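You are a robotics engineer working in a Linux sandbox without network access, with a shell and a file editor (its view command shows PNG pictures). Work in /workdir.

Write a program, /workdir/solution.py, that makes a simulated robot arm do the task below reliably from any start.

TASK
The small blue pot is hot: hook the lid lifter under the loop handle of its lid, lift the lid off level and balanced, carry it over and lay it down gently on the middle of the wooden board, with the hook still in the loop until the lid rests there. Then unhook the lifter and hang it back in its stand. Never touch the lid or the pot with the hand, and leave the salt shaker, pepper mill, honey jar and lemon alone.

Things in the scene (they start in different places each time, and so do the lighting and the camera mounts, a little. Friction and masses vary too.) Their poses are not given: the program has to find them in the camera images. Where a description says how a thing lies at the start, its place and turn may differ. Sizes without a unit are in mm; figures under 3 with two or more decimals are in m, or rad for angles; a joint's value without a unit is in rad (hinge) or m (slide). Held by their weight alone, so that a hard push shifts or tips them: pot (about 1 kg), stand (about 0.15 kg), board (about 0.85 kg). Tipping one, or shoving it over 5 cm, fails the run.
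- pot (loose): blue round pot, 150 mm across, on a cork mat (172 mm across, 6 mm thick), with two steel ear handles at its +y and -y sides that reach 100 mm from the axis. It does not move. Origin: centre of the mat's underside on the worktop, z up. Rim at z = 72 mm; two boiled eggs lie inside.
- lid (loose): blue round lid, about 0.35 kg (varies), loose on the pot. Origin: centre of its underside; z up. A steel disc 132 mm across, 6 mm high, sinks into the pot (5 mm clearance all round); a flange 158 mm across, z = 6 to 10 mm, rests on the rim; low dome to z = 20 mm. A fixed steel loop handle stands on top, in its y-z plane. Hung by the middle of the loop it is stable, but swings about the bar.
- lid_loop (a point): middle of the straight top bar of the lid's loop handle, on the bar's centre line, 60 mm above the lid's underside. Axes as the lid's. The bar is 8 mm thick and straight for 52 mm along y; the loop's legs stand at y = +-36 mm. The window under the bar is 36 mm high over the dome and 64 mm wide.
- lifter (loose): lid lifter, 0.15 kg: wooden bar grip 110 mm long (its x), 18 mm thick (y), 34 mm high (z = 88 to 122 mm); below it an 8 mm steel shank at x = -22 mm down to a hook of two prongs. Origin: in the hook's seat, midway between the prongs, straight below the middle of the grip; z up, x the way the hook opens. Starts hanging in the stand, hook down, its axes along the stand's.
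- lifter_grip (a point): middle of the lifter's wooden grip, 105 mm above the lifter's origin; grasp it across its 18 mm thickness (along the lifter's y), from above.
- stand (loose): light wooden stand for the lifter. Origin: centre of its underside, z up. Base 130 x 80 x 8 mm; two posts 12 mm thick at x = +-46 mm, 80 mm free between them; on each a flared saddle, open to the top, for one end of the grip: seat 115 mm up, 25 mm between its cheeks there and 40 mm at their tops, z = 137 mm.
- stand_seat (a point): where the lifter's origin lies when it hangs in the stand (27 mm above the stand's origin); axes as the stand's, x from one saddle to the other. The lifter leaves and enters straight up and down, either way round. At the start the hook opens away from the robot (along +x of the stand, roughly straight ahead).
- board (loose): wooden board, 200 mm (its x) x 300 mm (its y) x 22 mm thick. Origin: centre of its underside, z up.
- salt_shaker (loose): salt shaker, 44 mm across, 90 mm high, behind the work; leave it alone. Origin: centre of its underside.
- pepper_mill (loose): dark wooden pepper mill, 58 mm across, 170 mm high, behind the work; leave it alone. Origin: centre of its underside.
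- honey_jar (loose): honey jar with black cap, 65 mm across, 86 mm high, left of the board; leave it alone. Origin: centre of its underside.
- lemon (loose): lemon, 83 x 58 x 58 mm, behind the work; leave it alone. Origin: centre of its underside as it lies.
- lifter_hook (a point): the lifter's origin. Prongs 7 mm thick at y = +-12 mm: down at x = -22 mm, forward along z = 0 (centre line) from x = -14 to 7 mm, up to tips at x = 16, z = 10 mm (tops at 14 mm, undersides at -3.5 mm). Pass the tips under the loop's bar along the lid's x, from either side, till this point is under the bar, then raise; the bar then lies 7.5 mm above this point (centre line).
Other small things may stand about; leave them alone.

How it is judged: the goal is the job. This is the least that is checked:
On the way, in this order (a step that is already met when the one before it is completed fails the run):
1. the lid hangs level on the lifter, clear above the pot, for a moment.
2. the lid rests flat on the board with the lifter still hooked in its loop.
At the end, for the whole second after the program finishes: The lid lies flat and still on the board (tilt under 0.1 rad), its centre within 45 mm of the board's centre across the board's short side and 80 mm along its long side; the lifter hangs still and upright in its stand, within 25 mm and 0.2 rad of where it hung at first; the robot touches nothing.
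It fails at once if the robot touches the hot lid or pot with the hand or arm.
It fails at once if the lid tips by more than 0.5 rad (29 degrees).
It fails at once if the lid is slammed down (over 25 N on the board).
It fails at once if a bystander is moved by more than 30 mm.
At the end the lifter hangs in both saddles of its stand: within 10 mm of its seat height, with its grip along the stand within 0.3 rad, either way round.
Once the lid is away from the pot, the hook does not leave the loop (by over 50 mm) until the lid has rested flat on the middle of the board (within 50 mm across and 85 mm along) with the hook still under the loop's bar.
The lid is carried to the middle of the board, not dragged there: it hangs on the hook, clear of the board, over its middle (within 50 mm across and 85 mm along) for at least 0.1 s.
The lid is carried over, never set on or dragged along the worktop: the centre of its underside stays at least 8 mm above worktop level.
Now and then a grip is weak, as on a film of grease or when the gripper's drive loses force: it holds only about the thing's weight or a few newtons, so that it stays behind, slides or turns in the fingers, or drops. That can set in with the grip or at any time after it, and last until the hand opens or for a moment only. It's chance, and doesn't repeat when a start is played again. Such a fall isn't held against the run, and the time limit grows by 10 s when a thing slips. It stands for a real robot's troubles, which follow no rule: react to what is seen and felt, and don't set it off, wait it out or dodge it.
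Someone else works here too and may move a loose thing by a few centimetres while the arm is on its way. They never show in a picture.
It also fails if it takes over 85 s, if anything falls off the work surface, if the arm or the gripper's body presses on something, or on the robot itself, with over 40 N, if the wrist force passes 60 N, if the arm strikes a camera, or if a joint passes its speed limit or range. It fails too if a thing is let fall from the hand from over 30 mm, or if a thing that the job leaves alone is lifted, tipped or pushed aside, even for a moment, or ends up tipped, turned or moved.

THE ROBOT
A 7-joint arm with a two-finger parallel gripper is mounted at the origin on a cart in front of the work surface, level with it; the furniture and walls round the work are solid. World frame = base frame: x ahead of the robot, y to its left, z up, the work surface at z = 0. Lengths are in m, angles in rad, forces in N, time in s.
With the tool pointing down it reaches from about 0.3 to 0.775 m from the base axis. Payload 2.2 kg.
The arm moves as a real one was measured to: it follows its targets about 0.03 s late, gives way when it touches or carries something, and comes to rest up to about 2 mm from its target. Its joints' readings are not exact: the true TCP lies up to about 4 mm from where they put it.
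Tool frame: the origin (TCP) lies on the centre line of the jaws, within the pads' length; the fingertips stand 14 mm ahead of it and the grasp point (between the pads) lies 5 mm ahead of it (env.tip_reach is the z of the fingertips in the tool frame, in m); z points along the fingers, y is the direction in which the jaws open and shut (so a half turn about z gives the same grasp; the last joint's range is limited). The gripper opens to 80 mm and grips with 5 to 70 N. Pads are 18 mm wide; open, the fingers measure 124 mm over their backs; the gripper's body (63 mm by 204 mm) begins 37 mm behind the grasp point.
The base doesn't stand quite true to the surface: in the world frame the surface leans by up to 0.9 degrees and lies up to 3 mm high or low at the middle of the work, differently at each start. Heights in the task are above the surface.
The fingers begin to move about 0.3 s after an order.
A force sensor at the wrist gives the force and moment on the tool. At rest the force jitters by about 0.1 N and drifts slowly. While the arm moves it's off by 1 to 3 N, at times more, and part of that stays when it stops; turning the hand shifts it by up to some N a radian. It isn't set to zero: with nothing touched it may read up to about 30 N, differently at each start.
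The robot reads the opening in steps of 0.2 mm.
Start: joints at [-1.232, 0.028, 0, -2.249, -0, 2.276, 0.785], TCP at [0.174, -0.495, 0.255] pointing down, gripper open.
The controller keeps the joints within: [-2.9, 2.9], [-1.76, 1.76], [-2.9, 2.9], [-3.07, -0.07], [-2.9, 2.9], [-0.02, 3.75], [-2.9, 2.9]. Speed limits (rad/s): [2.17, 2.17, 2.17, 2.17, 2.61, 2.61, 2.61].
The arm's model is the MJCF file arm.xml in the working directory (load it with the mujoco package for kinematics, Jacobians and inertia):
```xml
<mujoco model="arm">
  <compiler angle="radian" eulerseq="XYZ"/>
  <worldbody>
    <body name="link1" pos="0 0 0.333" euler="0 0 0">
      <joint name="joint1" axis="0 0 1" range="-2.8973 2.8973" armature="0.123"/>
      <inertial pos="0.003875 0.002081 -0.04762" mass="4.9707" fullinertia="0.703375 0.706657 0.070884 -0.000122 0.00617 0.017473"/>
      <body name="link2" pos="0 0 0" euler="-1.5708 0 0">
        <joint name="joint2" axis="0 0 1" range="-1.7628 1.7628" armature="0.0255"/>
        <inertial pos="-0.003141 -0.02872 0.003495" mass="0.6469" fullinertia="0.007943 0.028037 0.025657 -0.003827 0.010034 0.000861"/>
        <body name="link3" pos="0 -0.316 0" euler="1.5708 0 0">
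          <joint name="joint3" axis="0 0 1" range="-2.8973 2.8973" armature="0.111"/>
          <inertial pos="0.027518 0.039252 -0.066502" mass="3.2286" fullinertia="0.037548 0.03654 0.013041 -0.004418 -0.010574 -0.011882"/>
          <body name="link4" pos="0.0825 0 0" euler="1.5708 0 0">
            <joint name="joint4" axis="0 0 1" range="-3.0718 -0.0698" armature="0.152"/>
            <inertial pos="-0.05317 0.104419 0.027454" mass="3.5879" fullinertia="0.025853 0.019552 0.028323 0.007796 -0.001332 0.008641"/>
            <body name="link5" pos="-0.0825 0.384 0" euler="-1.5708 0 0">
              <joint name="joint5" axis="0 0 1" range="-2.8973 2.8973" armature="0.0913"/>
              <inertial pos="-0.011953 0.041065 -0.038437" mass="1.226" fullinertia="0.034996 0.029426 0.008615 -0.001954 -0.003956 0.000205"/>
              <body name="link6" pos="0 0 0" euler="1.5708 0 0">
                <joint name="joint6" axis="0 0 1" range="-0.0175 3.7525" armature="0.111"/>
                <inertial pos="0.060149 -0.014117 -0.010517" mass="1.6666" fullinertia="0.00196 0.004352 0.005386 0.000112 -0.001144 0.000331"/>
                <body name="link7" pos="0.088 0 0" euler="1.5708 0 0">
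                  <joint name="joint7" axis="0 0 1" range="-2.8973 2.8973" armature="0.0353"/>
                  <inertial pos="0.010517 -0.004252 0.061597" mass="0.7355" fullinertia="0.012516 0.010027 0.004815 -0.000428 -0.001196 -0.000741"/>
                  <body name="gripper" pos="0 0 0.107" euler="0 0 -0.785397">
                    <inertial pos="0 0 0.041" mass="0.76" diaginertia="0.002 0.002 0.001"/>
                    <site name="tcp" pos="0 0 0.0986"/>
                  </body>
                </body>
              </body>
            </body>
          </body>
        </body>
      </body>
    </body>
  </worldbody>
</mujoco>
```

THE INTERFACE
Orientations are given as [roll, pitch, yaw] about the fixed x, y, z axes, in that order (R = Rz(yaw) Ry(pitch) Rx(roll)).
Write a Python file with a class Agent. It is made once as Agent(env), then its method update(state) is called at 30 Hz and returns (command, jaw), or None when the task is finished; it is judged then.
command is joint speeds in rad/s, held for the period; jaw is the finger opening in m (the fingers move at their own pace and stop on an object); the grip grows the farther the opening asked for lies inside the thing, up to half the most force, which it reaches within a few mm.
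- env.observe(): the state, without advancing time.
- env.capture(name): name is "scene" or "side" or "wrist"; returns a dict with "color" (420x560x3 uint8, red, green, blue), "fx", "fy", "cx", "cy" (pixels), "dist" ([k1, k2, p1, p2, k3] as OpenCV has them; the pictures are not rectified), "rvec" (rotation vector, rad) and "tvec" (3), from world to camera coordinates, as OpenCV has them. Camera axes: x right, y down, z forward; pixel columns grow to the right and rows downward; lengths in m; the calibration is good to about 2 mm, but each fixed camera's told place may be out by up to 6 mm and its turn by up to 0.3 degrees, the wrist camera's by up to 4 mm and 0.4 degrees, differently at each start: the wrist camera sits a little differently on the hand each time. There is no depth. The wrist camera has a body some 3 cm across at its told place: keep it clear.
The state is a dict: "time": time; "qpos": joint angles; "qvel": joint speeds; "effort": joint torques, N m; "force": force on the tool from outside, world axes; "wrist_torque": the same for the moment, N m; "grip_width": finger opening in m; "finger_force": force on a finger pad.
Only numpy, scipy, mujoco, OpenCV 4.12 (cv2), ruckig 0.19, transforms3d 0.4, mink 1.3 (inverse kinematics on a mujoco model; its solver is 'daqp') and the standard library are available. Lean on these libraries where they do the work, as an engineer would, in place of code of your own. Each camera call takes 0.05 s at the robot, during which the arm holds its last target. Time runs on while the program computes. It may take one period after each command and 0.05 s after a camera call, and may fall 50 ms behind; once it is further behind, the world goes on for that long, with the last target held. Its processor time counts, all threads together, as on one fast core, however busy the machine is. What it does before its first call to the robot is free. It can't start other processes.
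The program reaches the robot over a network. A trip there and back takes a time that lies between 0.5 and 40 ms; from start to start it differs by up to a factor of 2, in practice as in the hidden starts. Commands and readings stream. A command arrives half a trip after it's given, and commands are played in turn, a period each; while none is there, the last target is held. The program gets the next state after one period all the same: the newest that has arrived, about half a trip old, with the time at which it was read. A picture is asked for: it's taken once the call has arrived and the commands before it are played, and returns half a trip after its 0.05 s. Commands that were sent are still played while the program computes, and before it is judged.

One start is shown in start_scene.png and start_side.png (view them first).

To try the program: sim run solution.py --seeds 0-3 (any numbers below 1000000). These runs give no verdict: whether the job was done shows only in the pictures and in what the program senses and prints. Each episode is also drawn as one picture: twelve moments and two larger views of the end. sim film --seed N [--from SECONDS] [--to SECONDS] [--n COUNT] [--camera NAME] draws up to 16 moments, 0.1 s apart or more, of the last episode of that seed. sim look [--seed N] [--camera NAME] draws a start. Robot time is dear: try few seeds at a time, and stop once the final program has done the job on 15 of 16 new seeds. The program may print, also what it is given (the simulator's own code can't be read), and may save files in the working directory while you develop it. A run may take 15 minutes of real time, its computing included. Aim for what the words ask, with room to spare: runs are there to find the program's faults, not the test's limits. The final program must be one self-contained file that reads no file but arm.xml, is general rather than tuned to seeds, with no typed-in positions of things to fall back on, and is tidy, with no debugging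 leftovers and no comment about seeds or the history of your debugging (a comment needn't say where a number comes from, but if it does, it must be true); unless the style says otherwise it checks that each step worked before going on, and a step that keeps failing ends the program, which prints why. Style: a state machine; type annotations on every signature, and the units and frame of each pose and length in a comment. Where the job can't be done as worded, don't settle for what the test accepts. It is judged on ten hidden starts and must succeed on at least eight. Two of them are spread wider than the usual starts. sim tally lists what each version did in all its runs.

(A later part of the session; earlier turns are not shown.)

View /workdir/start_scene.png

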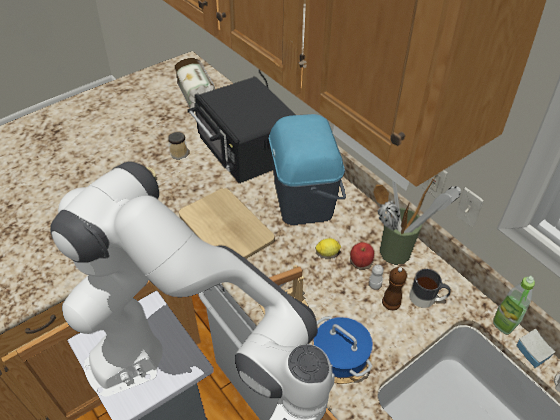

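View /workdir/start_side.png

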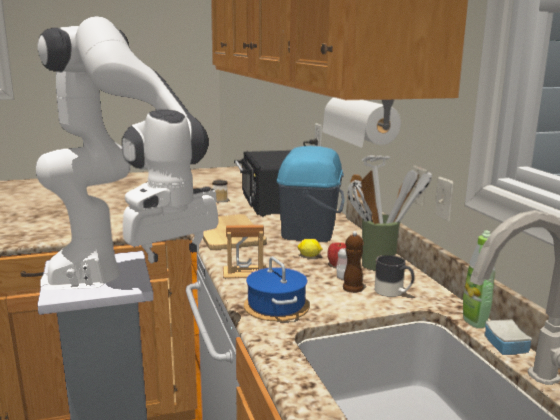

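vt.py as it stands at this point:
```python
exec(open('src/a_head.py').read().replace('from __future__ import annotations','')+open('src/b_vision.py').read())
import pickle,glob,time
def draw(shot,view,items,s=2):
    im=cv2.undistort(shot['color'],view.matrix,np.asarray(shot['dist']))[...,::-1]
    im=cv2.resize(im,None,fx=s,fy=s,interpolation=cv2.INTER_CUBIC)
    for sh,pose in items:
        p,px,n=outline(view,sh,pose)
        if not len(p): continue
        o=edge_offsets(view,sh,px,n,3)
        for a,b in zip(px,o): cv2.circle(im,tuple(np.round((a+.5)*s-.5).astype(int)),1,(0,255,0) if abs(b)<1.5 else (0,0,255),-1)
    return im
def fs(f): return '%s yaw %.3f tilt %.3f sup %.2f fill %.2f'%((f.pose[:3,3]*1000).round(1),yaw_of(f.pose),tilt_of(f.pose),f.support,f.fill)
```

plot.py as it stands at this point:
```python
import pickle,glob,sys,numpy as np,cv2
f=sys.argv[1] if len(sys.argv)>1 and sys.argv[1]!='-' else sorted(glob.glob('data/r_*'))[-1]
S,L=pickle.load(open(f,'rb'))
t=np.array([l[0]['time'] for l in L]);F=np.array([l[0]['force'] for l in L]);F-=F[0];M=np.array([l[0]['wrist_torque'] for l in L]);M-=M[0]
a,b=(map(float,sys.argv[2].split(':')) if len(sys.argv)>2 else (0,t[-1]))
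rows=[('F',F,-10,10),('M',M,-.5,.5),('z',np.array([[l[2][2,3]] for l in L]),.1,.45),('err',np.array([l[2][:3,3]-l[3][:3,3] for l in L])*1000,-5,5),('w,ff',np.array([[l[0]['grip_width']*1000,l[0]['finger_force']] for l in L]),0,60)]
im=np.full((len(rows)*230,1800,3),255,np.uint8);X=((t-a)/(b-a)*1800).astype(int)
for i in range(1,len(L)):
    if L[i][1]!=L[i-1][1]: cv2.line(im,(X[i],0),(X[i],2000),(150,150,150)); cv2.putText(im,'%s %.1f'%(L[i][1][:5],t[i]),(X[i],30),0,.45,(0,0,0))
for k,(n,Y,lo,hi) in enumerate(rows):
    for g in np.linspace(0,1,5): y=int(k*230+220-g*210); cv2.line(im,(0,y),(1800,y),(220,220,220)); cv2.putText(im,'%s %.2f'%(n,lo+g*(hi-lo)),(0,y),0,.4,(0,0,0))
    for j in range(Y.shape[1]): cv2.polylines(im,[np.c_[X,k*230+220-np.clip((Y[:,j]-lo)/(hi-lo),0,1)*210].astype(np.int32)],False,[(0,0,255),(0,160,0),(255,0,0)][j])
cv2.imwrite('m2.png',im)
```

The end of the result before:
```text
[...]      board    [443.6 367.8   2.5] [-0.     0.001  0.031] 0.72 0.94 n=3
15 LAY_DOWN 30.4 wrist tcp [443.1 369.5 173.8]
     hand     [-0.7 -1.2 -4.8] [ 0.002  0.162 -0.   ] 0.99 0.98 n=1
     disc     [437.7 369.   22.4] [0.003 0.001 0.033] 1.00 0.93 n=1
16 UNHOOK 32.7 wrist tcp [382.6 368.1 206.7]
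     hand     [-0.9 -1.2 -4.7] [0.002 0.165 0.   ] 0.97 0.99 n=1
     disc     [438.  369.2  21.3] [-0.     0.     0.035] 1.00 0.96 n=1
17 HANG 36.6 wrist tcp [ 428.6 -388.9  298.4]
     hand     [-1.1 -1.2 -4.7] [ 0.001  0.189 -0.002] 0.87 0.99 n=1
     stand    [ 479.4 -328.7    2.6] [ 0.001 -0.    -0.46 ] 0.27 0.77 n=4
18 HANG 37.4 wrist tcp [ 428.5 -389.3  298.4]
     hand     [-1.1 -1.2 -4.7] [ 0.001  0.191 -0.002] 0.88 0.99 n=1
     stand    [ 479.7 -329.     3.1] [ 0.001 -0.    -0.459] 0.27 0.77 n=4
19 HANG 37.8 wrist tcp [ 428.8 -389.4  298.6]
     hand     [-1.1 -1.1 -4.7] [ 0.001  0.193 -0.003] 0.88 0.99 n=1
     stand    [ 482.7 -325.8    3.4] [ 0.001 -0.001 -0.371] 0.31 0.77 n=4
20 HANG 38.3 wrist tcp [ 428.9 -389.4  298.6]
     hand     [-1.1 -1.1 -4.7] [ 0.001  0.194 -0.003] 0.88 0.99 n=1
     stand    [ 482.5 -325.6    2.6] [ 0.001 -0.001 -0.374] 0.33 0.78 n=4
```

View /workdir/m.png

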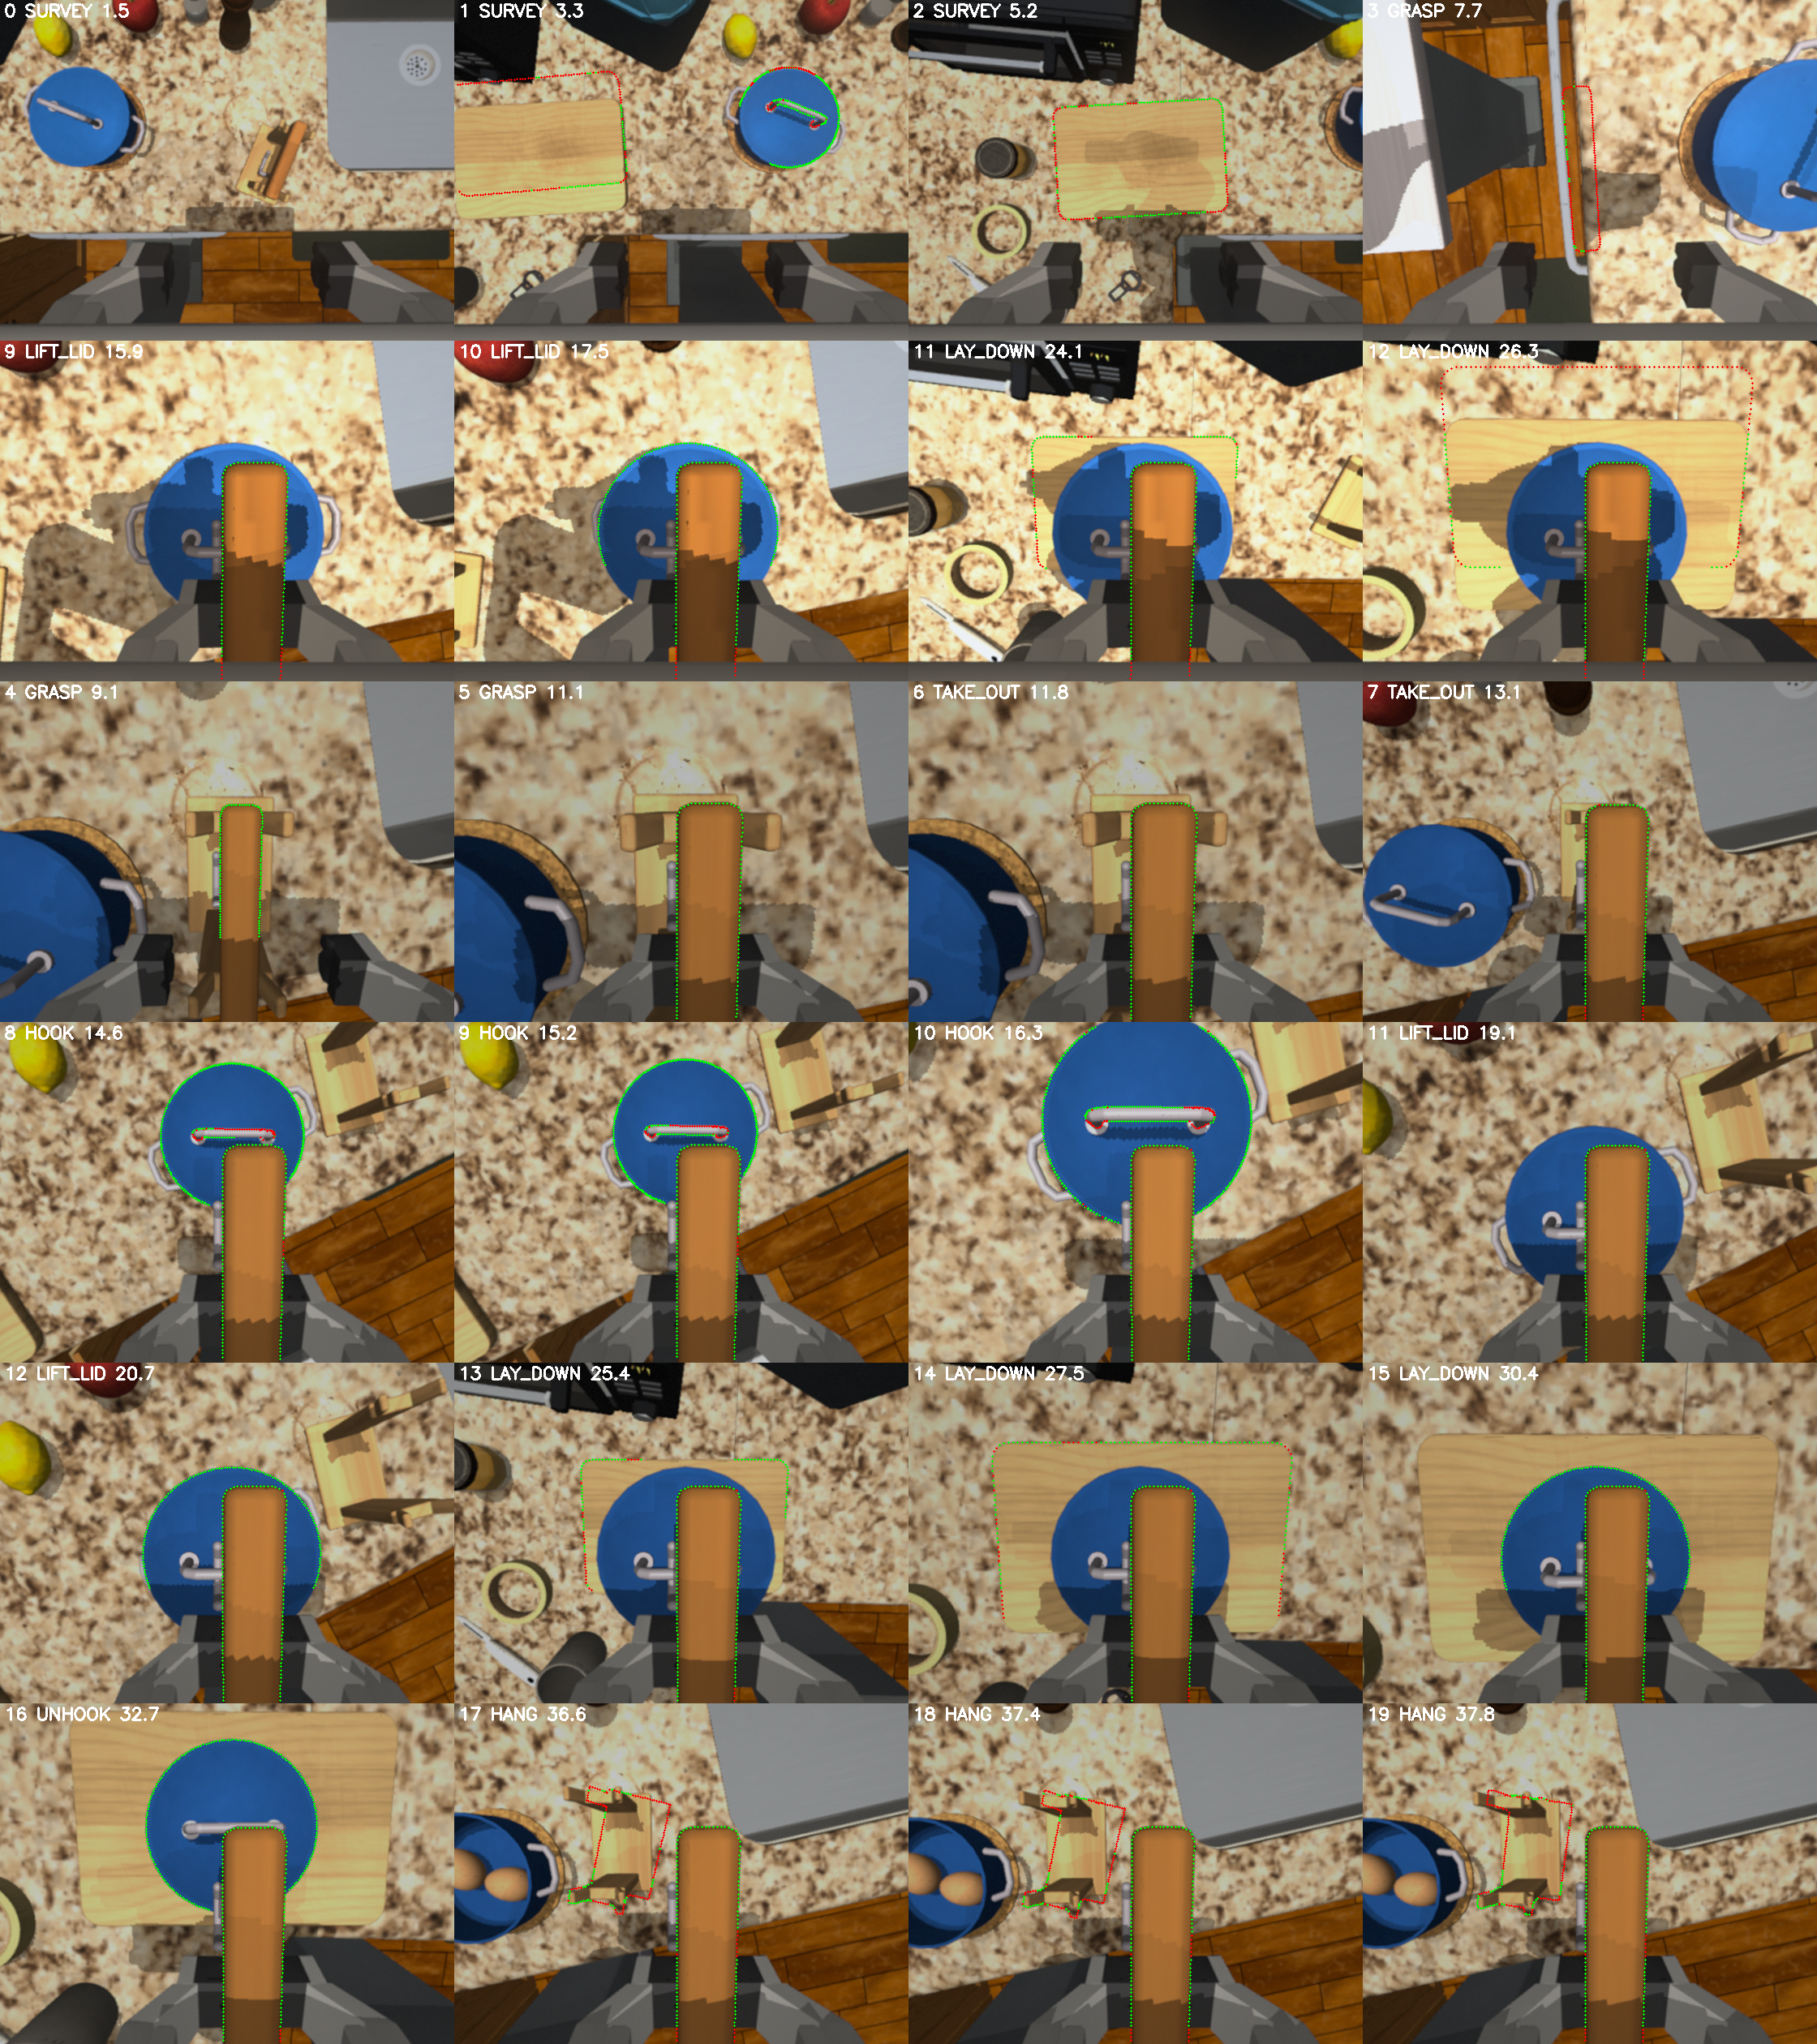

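```bash
cd /workdir; cat > t2.py <<'E'
from vt import *
F=sorted(glob.glob('data/r_*'))
rows=[]
for f in F:
    S,L=pickle.load(open(f,'rb'))
    c=S[0]; R=Rotation.from_rotvec(c['rvec']).as_matrix(); print(f,len(S),c['fx'],c['cx'],c['cy'],c['dist'][0],transform(np.linalg.inv(c['tcp']),-R.T@c['tvec']).round(4))
    r=[]
    for c in (S[1],S[min(len(S)-1,17 if len(S)==21 else 15)]):
        Lg=np.log(cv2.GaussianBlur(c['color'].astype('f4'),(0,0),.7)+4)
        gb=Lg[...,1]-Lg[...,2]; rg=Lg[...,0]-Lg[...,1]
        g=lambda a:cv2.cvtColor(np.clip(a,0,255).astype('u1'),cv2.COLOR_GRAY2BGR)
        r+=[c['color'][...,::-1],g((gb-.6*rg)*600)]
    rows.append(np.hstack(r)[:300])
cv2.imwrite('m.png',np.vstack(rows))
E
python t2.py; python plot.py data/r_1799217460542.pkl 10:16
```

View /workdir/m.png

View /workdir/m2.png

```text
data/r_1799217360688.pkl 18 346.62179713926406 274.2943510745757 212.6522971226987 -0.07939039496321137 [ 0.0672 -0.0077 -0.0783]
data/r_1799217425044.pkl 16 346.62179713926406 274.2943510745757 212.6522971226987 -0.07939039496321137 [ 0.0672 -0.0078 -0.0783]
data/r_1799217425106.pkl 18 346.62179713926406 274.2943510745757 212.6522971226987 -0.07939039496321137 [ 0.0672 -0.0078 -0.0783]
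data/r_1799217425117.pkl 23 346.62179713926406 274.2943510745757 212.6522971226987 -0.07939039496321137 [ 0.0672 -0.0077 -0.0783]
data/r_1799217450567.pkl 16 346.62179713926406 274.2943510745757 212.6522971226987 -0.07939039496321137 [ 0.0672 -0.0078 -0.0783]
data/r_1799217460542.pkl 21 346.62179713926406 274.2943510745757 212.6522971226987 -0.07939039496321137 [ 0.0672 -0.0078 -0.0783]
```

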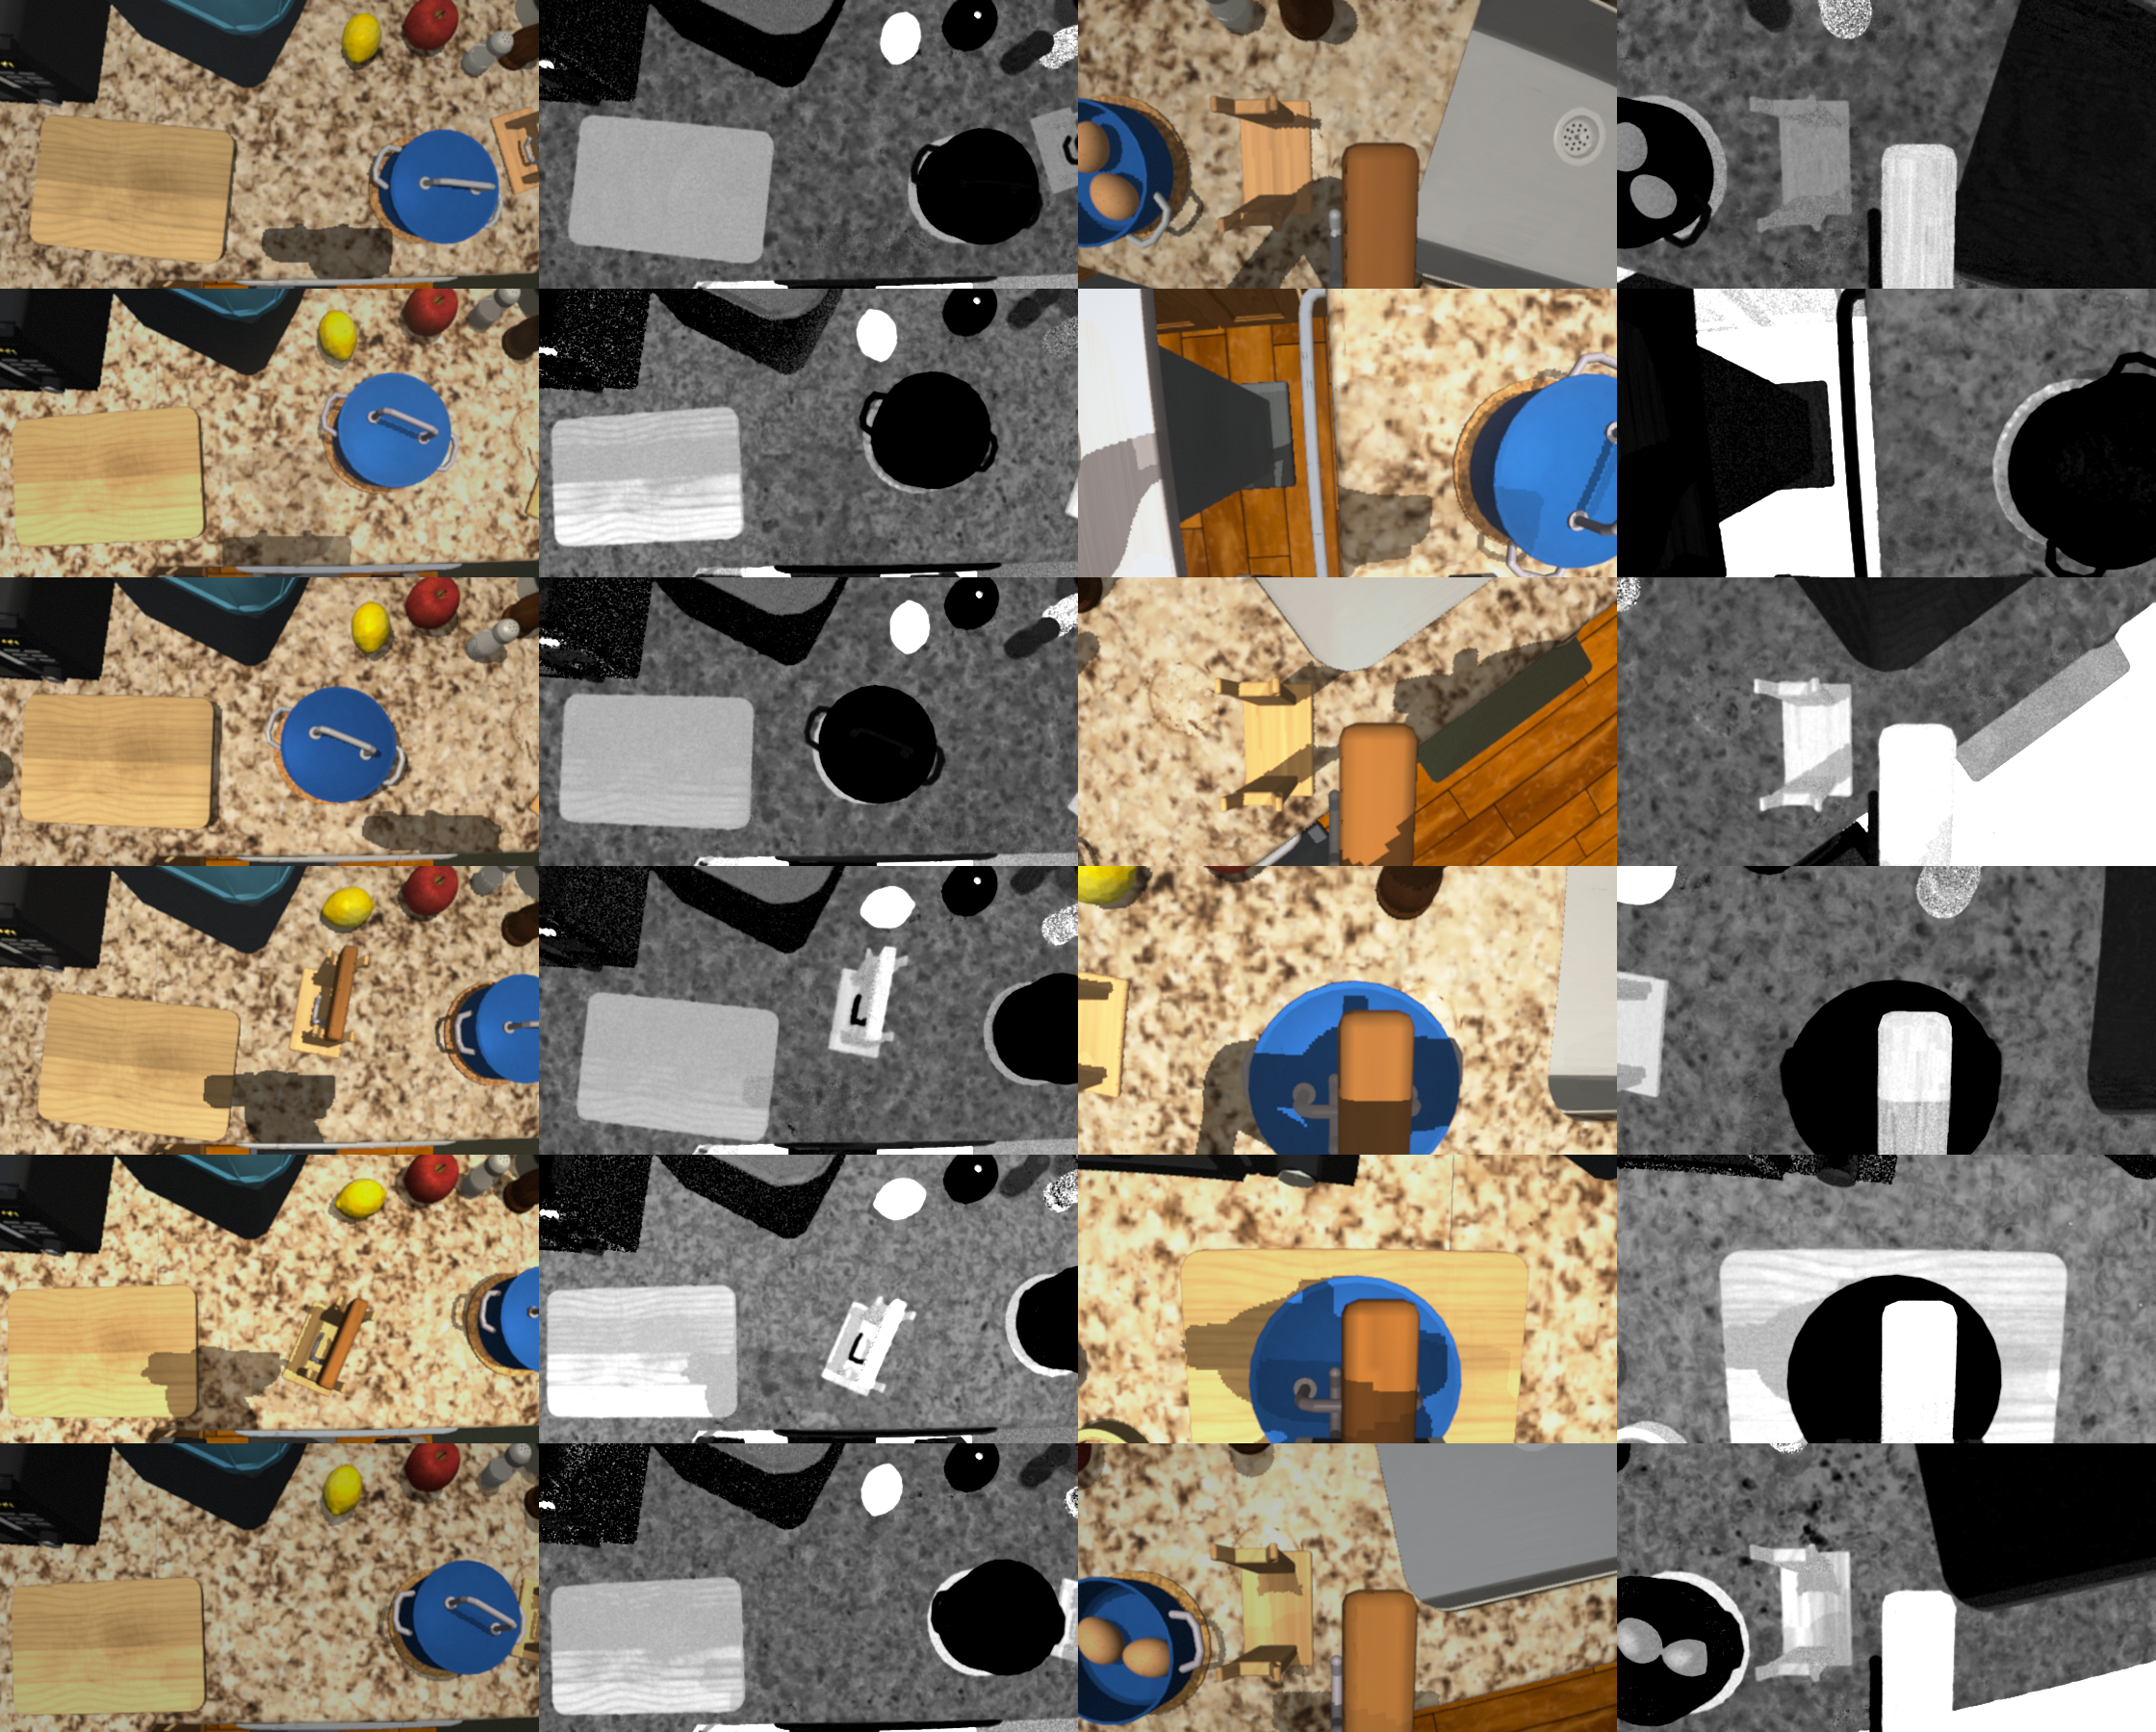

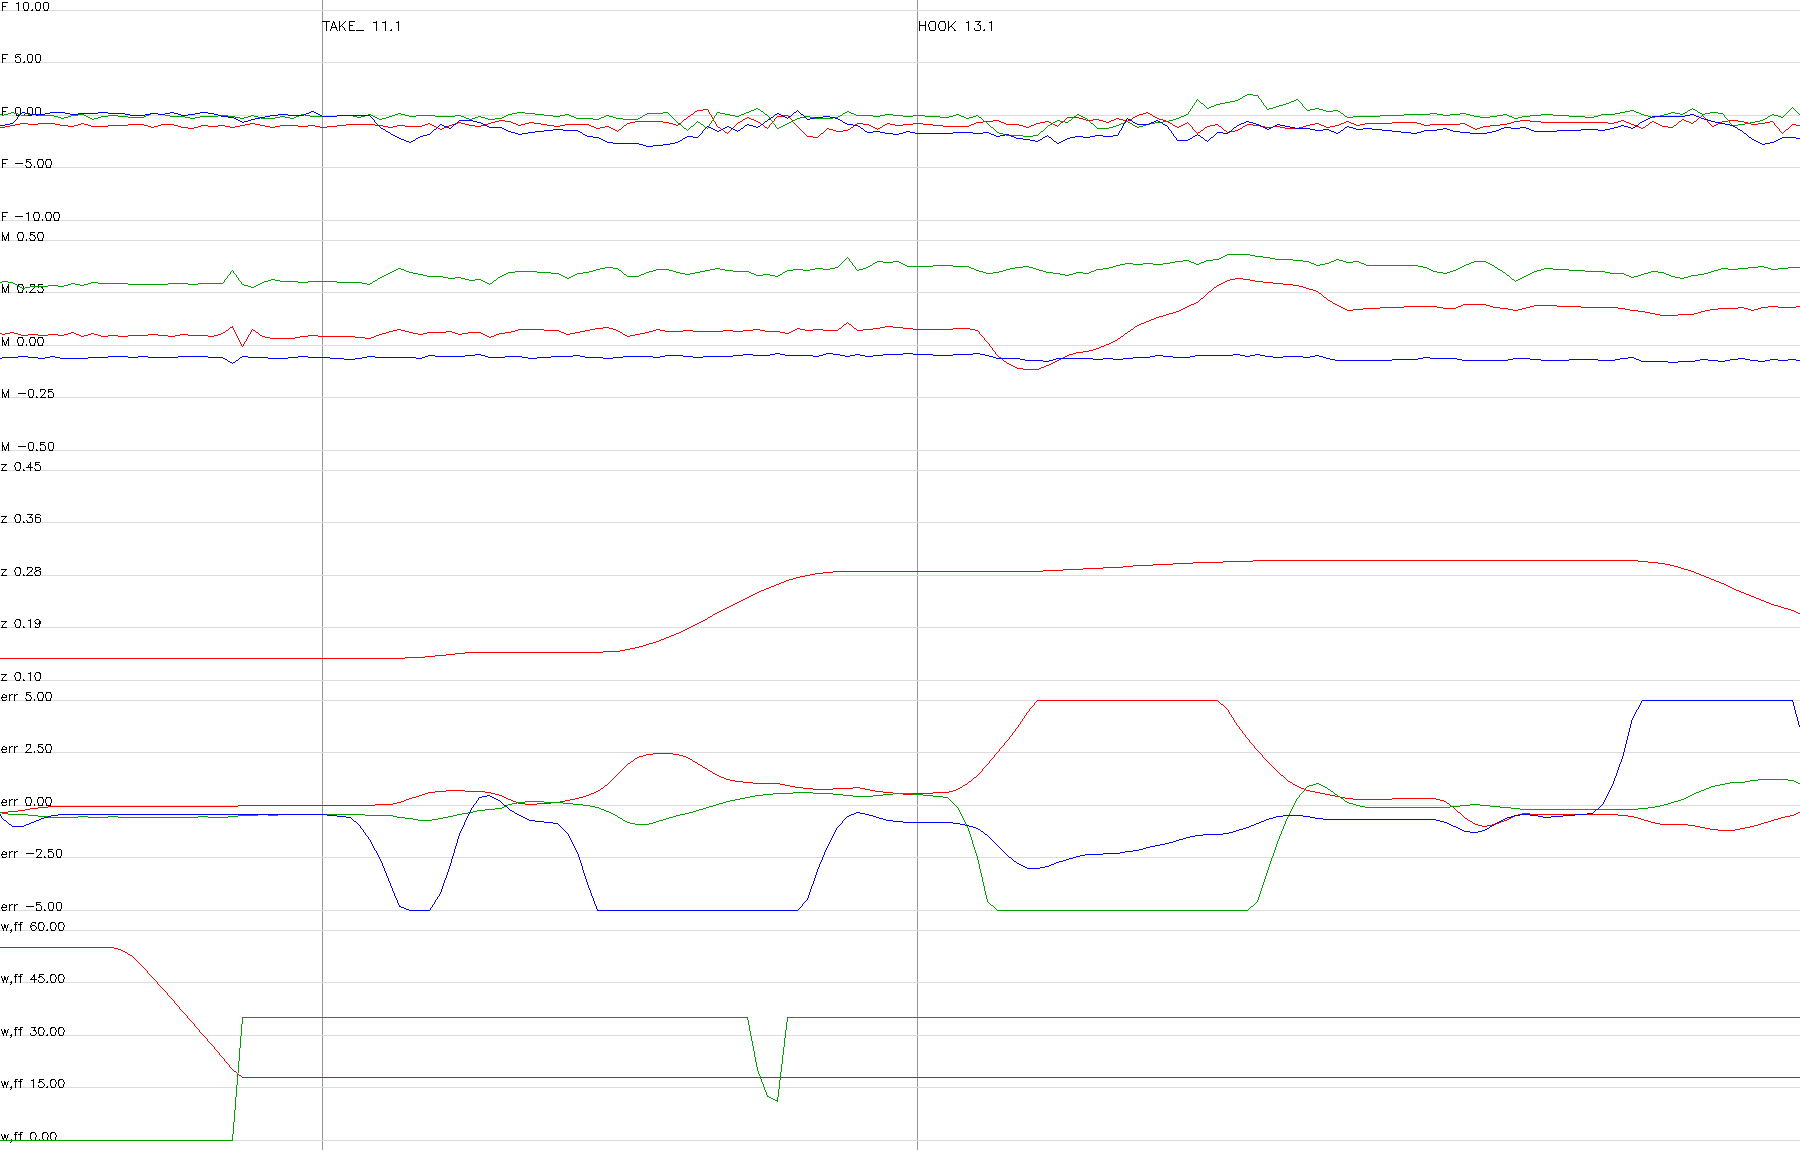

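```bash
cd /workdir; python rep.py data/r_1799217425117.pkl | grep -B1 hand | head -30; python plot.py data/r_1799217425117.pkl 6:18; cat > t3.py <<'E'
from vt import *
import itertools
sets=[]
for f in sorted(glob.glob('data/r_*')): sets.append(pickle.load(open(f,'rb'))[0][:2])
for f in sorted(glob.glob('data/sv_*'))[1:]: sets.append(pickle.load(open(f,'rb'))[0][3:6])
for S in sets:
    V=[View(c) for c in S]
    for v in V: v.usable[290:]=0
    A=Area((.36,.7),(-.6,.6),ALL_YAWS)
    Lf=find_lifter(V,A); B=find_board(V,A)
    out={k:[] for k in ('gran','stand','grip','board')}
    for c,v in zip(S,V):
        Lg=np.log(cv2.GaussianBlur(cv2.undistort(c['color'],v.matrix,c['dist']).astype('f4'),(0,0),.7)+4)
        X=np.dstack([Lg[...,0]-Lg[...,1],Lg[...,1]-Lg[...,2]])
        st=Lf.pose@make_pose((0,0,-SEAT_Z))
        out['stand'].append(X[(v.silhouette(STAND_PARTS,st,-2)&v.usable&(1-v.silhouette(LIFTER_PARTS,Lf.pose,3)))>0])
        out['grip'].append(X[(v.silhouette([GRIP_BAR],Lf.pose,-2)&v.usable)>0])
        out['board'].append(X[(v.silhouette(BOARD.parts,B.pose,-35)&v.usable)>0])
        m=v.silhouette([box((.35,.6),(-.43,.2),(0,.001))],np.eye(4))&v.usable&(1-v.silhouette(STAND_PARTS+LIFTER_PARTS,st,12))&(1-cv2.dilate((v.warmth<0).astype('u1'),np.ones((25,25))))
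        out['gran'].append(X[m>0])
    out={k:np.vstack(x) for k,x in out.items()}
    g=np.median(out['gran'],0); print('granite',g.round(3),'%.2f'%Lf.score)
    for w in ((1,1),(0,1),(-.3,1),(-.6,1)):
        print('  ',w,*[k+str(np.percentile((x-g)@w,[5,50,95]).round(2)) for k,x in out.items() if len(x)])
E
python t3.py
```

View /workdir/m2.png

```text
4 GRASP 7.9 wrist tcp [529.1  36.2 131. ]
     hand     [-0.1 -0.2 -4.2] [-0.002  0.15  -0.002] 1.00 0.99 n=1
5 TAKE_OUT 8.6 wrist tcp [529.6  36.1 142.1]
     hand     [ -2.5  -0.3 -16.2] [-0.001  0.145 -0.001] 0.99 0.99 n=1
--
9 GRASP 14.1 wrist tcp [529.1  36.9 131.5]
     hand     [ 0.  -0.2 -4.6] [-0.002  0.149 -0.001] 1.00 0.99 n=1
10 TAKE_OUT 14.8 wrist tcp [528.9  36.3 141.5]
     hand     [-0.  -0.2 -4.7] [-0.002  0.15  -0.001] 1.00 0.99 n=1
11 TAKE_OUT 16.1 wrist tcp [529.1  35.4 284.2]
     hand     [-0.  -0.2 -4.6] [-0.002  0.149 -0.001] 0.96 0.98 n=1
12 HOOK 18.1 wrist tcp [ 427.8 -246.2  298.2]
     hand     [ 0.1 -0.1 -4.5] [-0.002  0.146  0.   ] 0.85 0.98 n=1
--
13 HOOK 19.4 wrist tcp [ 425.8 -247.5  196.8]
     hand     [ 0.1 -0.1 -4.5] [-0.002  0.141 -0.   ] 0.88 0.97 n=1
--
14 LIFT_LID 22.2 wrist tcp [ 501.9 -245.9  221.6]
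     hand     [ 0.2 -0.1 -4.5] [-0.002  0.139 -0.   ] 0.89 0.97 n=1
15 LIFT_LID 23.8 wrist tcp [ 502.1 -246.   259.4]
     hand     [ 0.2 -0.1 -4.6] [-0.002  0.136 -0.   ] 0.88 0.97 n=1
--
16 LAY_DOWN 29.7 wrist tcp [447.4 325.4 348.4]
     hand     [ 0.2 -0.2 -4.5] [-0.002  0.137  0.001] 0.88 0.97 n=1
--
17 LAY_DOWN 31.8 wrist tcp [447.8 324.9 215.6]
     hand     [ 0.1 -0.3 -4.7] [-0.002  0.135  0.002] 0.90 0.97 n=1
--
18 LAY_DOWN 34.7 wrist tcp [436.  345.2 166.3]
     hand     [ 0.2 -0.2 -4.7] [-0.002  0.134  0.001] 0.96 0.97 n=1
granite [0.14  0.225] 1.00
   (1, 1) gran[-0.11  0.    0.19] stand[0.29 0.33 0.35] grip[0.67 0.7  0.72] board[0.23 0.25 0.28]
   (0, 1) gran[-0.06  0.    0.09] stand[0.15 0.19 0.2 ] grip[0.37 0.4  0.41] board[0.17 0.18 0.2 ]
   (-0.3, 1) gran[-0.05 -0.    0.06] stand[0.11 0.14 0.16] grip[0.28 0.31 0.32] board[0.15 0.16 0.17]
   (-0.6, 1) gran[-0.04 -0.    0.04] stand[0.07 0.1  0.12] grip[0.19 0.22 0.23] board[0.13 0.14 0.15]
granite [0.139 0.239] 0.52
   (1, 1) gran[-0.2  -0.    0.18] stand[0.16 0.3  0.36] grip[0.46 0.7  0.73] board[0.22 0.28 0.32]
   (0, 1) gran[-0.07  0.    0.08] stand[0.12 0.22 0.23] grip[0.24 0.4  0.41] board[0.19 0.2  0.21]
   (-0.3, 1) gran[-0.04  0.01  0.05] stand[0.1  0.19 0.24] grip[0.18 0.3  0.32] board[0.17 0.18 0.19]
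   (-0.6, 1) gran[-0.03  0.01  0.05] stand[0.07 0.15 0.26] grip[0.11 0.21 0.24] board[0.14 0.15 0.18]
granite [0.153 0.24 ] 0.98
   (1, 1) gran[-0.11 -0.    0.17] stand[0.32 0.36 0.39] grip[0.74 0.79 0.8 ] board[0.24 0.27 0.3 ]
   (0, 1) gran[-0.06  0.    0.08] stand[0.24 0.26 0.27] grip[0.45 0.49 0.51] board[0.19 0.2  0.21]
   (-0.3, 1) gran[-0.05 -0.    0.06] stand[0.2  0.23 0.25] grip[0.36 0.4  0.42] board[0.16 0.17 0.18]
   (-0.6, 1) gran[-0.03 -0.    0.04] stand[0.16 0.21 0.23] grip[0.28 0.31 0.33] board[0.14 0.15 0.16]
granite [0.148 0.244] 0.75
   (1, 1) gran[-0.12 -0.    0.2 ] stand[0.2  0.26 0.31] grip[0.53 0.71 0.73] board[0.22 0.25 0.28]
   (0, 1) gran[-0.06  0.    0.1 ] stand[0.16 0.21 0.22] grip[0.29 0.42 0.45] board[0.18 0.19 0.2 ]
   (-0.3, 1) gran[-0.05  0.    0.07] stand[0.14 0.19 0.22] grip[0.22 0.34 0.37] board[0.16 0.17 0.18]
   (-0.6, 1) gran[-0.03  0.    0.04] stand[0.11 0.17 0.23] grip[0.15 0.26 0.28] board[0.14 0.15 0.16]
granite [0.153 0.286] 0.69
   (1, 1) gran[-0.22 -0.01  0.21] stand[0.12 0.27 0.34] grip[0.65 0.83 0.86] board[0.1  0.25 0.32]
   (0, 1) gran[-0.08  0.    0.09] stand[0.16 0.22 0.23] grip[0.36 0.5  0.53] board[0.18 0.19 0.21]
   (-0.3, 1) gran[-0.05  0.01  0.06] stand[0.13 0.19 0.25] grip[0.27 0.41 0.44] board[0.16 0.18 0.21]
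   (-0.6, 1) gran[-0.04  0.01  0.05] stand[0.1  0.16 0.27] grip[0.18 0.31 0.34] board[0.13 0.16 0.24]
granite [0.136 0.233] 0.99
   (1, 1) gran[-0.19 -0.    0.21] stand[-1.64  0.15  0.35] grip[0.74 0.75 0.77] board[0.23 0.26 0.3 ]
   (0, 1) gran[-0.07  0.    0.1 ] stand[-0.77  0.21  0.22] grip[0.45 0.47 0.48] board[0.18 0.19 0.21]
   (-0.3, 1) gran[-0.05  0.    0.07] stand[-0.5   0.2   0.25] grip[0.37 0.39 0.4 ] board[0.16 0.17 0.18]
   (-0.6, 1) gran[-0.03  0.01  0.04] stand[-0.3   0.19  0.28] grip[0.28 0.3  0.32] board[0.14 0.15 0.16]
granite [0.177 0.257] 0.38
   (1, 1) gran[-0.12  0.    0.23] stand[0.18 0.28 0.33] grip[0.32 0.58 0.73] board[0.2  0.24 0.27]
   (0, 1) gran[-0.06  0.    0.18] stand[0.12 0.19 0.23] grip[0.17 0.33 0.44] board[0.15 0.18 0.2 ]
   (-0.3, 1) gran[-0.05 -0.    0.16] stand[0.1  0.17 0.21] grip[0.12 0.26 0.36] board[0.13 0.16 0.17]
   (-0.6, 1) gran[-0.04 -0.    0.14] stand[0.09 0.14 0.18] grip[0.07 0.18 0.27] board[0.12 0.14 0.15]
granite [0.152 0.241] 0.85
   (1, 1) gran[-0.11 -0.    0.17] stand[0.33 0.36 0.38] grip[0.7  0.78 0.8 ] board[0.24 0.27 0.3 ]
   (0, 1) gran[-0.06  0.    0.08] stand[0.22 0.26 0.27] grip[0.42 0.49 0.51] board[0.19 0.2  0.21]
   (-0.3, 1) gran[-0.05  0.    0.06] stand[0.19 0.23 0.24] grip[0.34 0.4  0.42] board[0.16 0.17 0.18]
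   (-0.6, 1) gran[-0.03  0.    0.03] stand[0.15 0.19 0.22] grip[0.25 0.31 0.33] board[0.14 0.15 0.16]
granite [0.171 0.231] 0.88
   (1, 1) gran[-0.13 -0.    0.19] stand[0.28 0.33 0.37] grip[0.64 0.76 0.78] board[0.21 0.25 0.28]
   (0, 1) gran[-0.06  0.    0.09] stand[0.17 0.22 0.24] grip[0.37 0.47 0.49] board[0.18 0.19 0.2 ]
   (-0.3, 1) gran[-0.05  0.    0.06] stand[0.14 0.18 0.22] grip[0.3  0.39 0.4 ] board[0.16 0.17 0.18]
   (-0.6, 1) gran[-0.03  0.    0.04] stand[0.1  0.13 0.2 ] grip[0.22 0.3  0.31] board[0.14 0.15 0.17]
```

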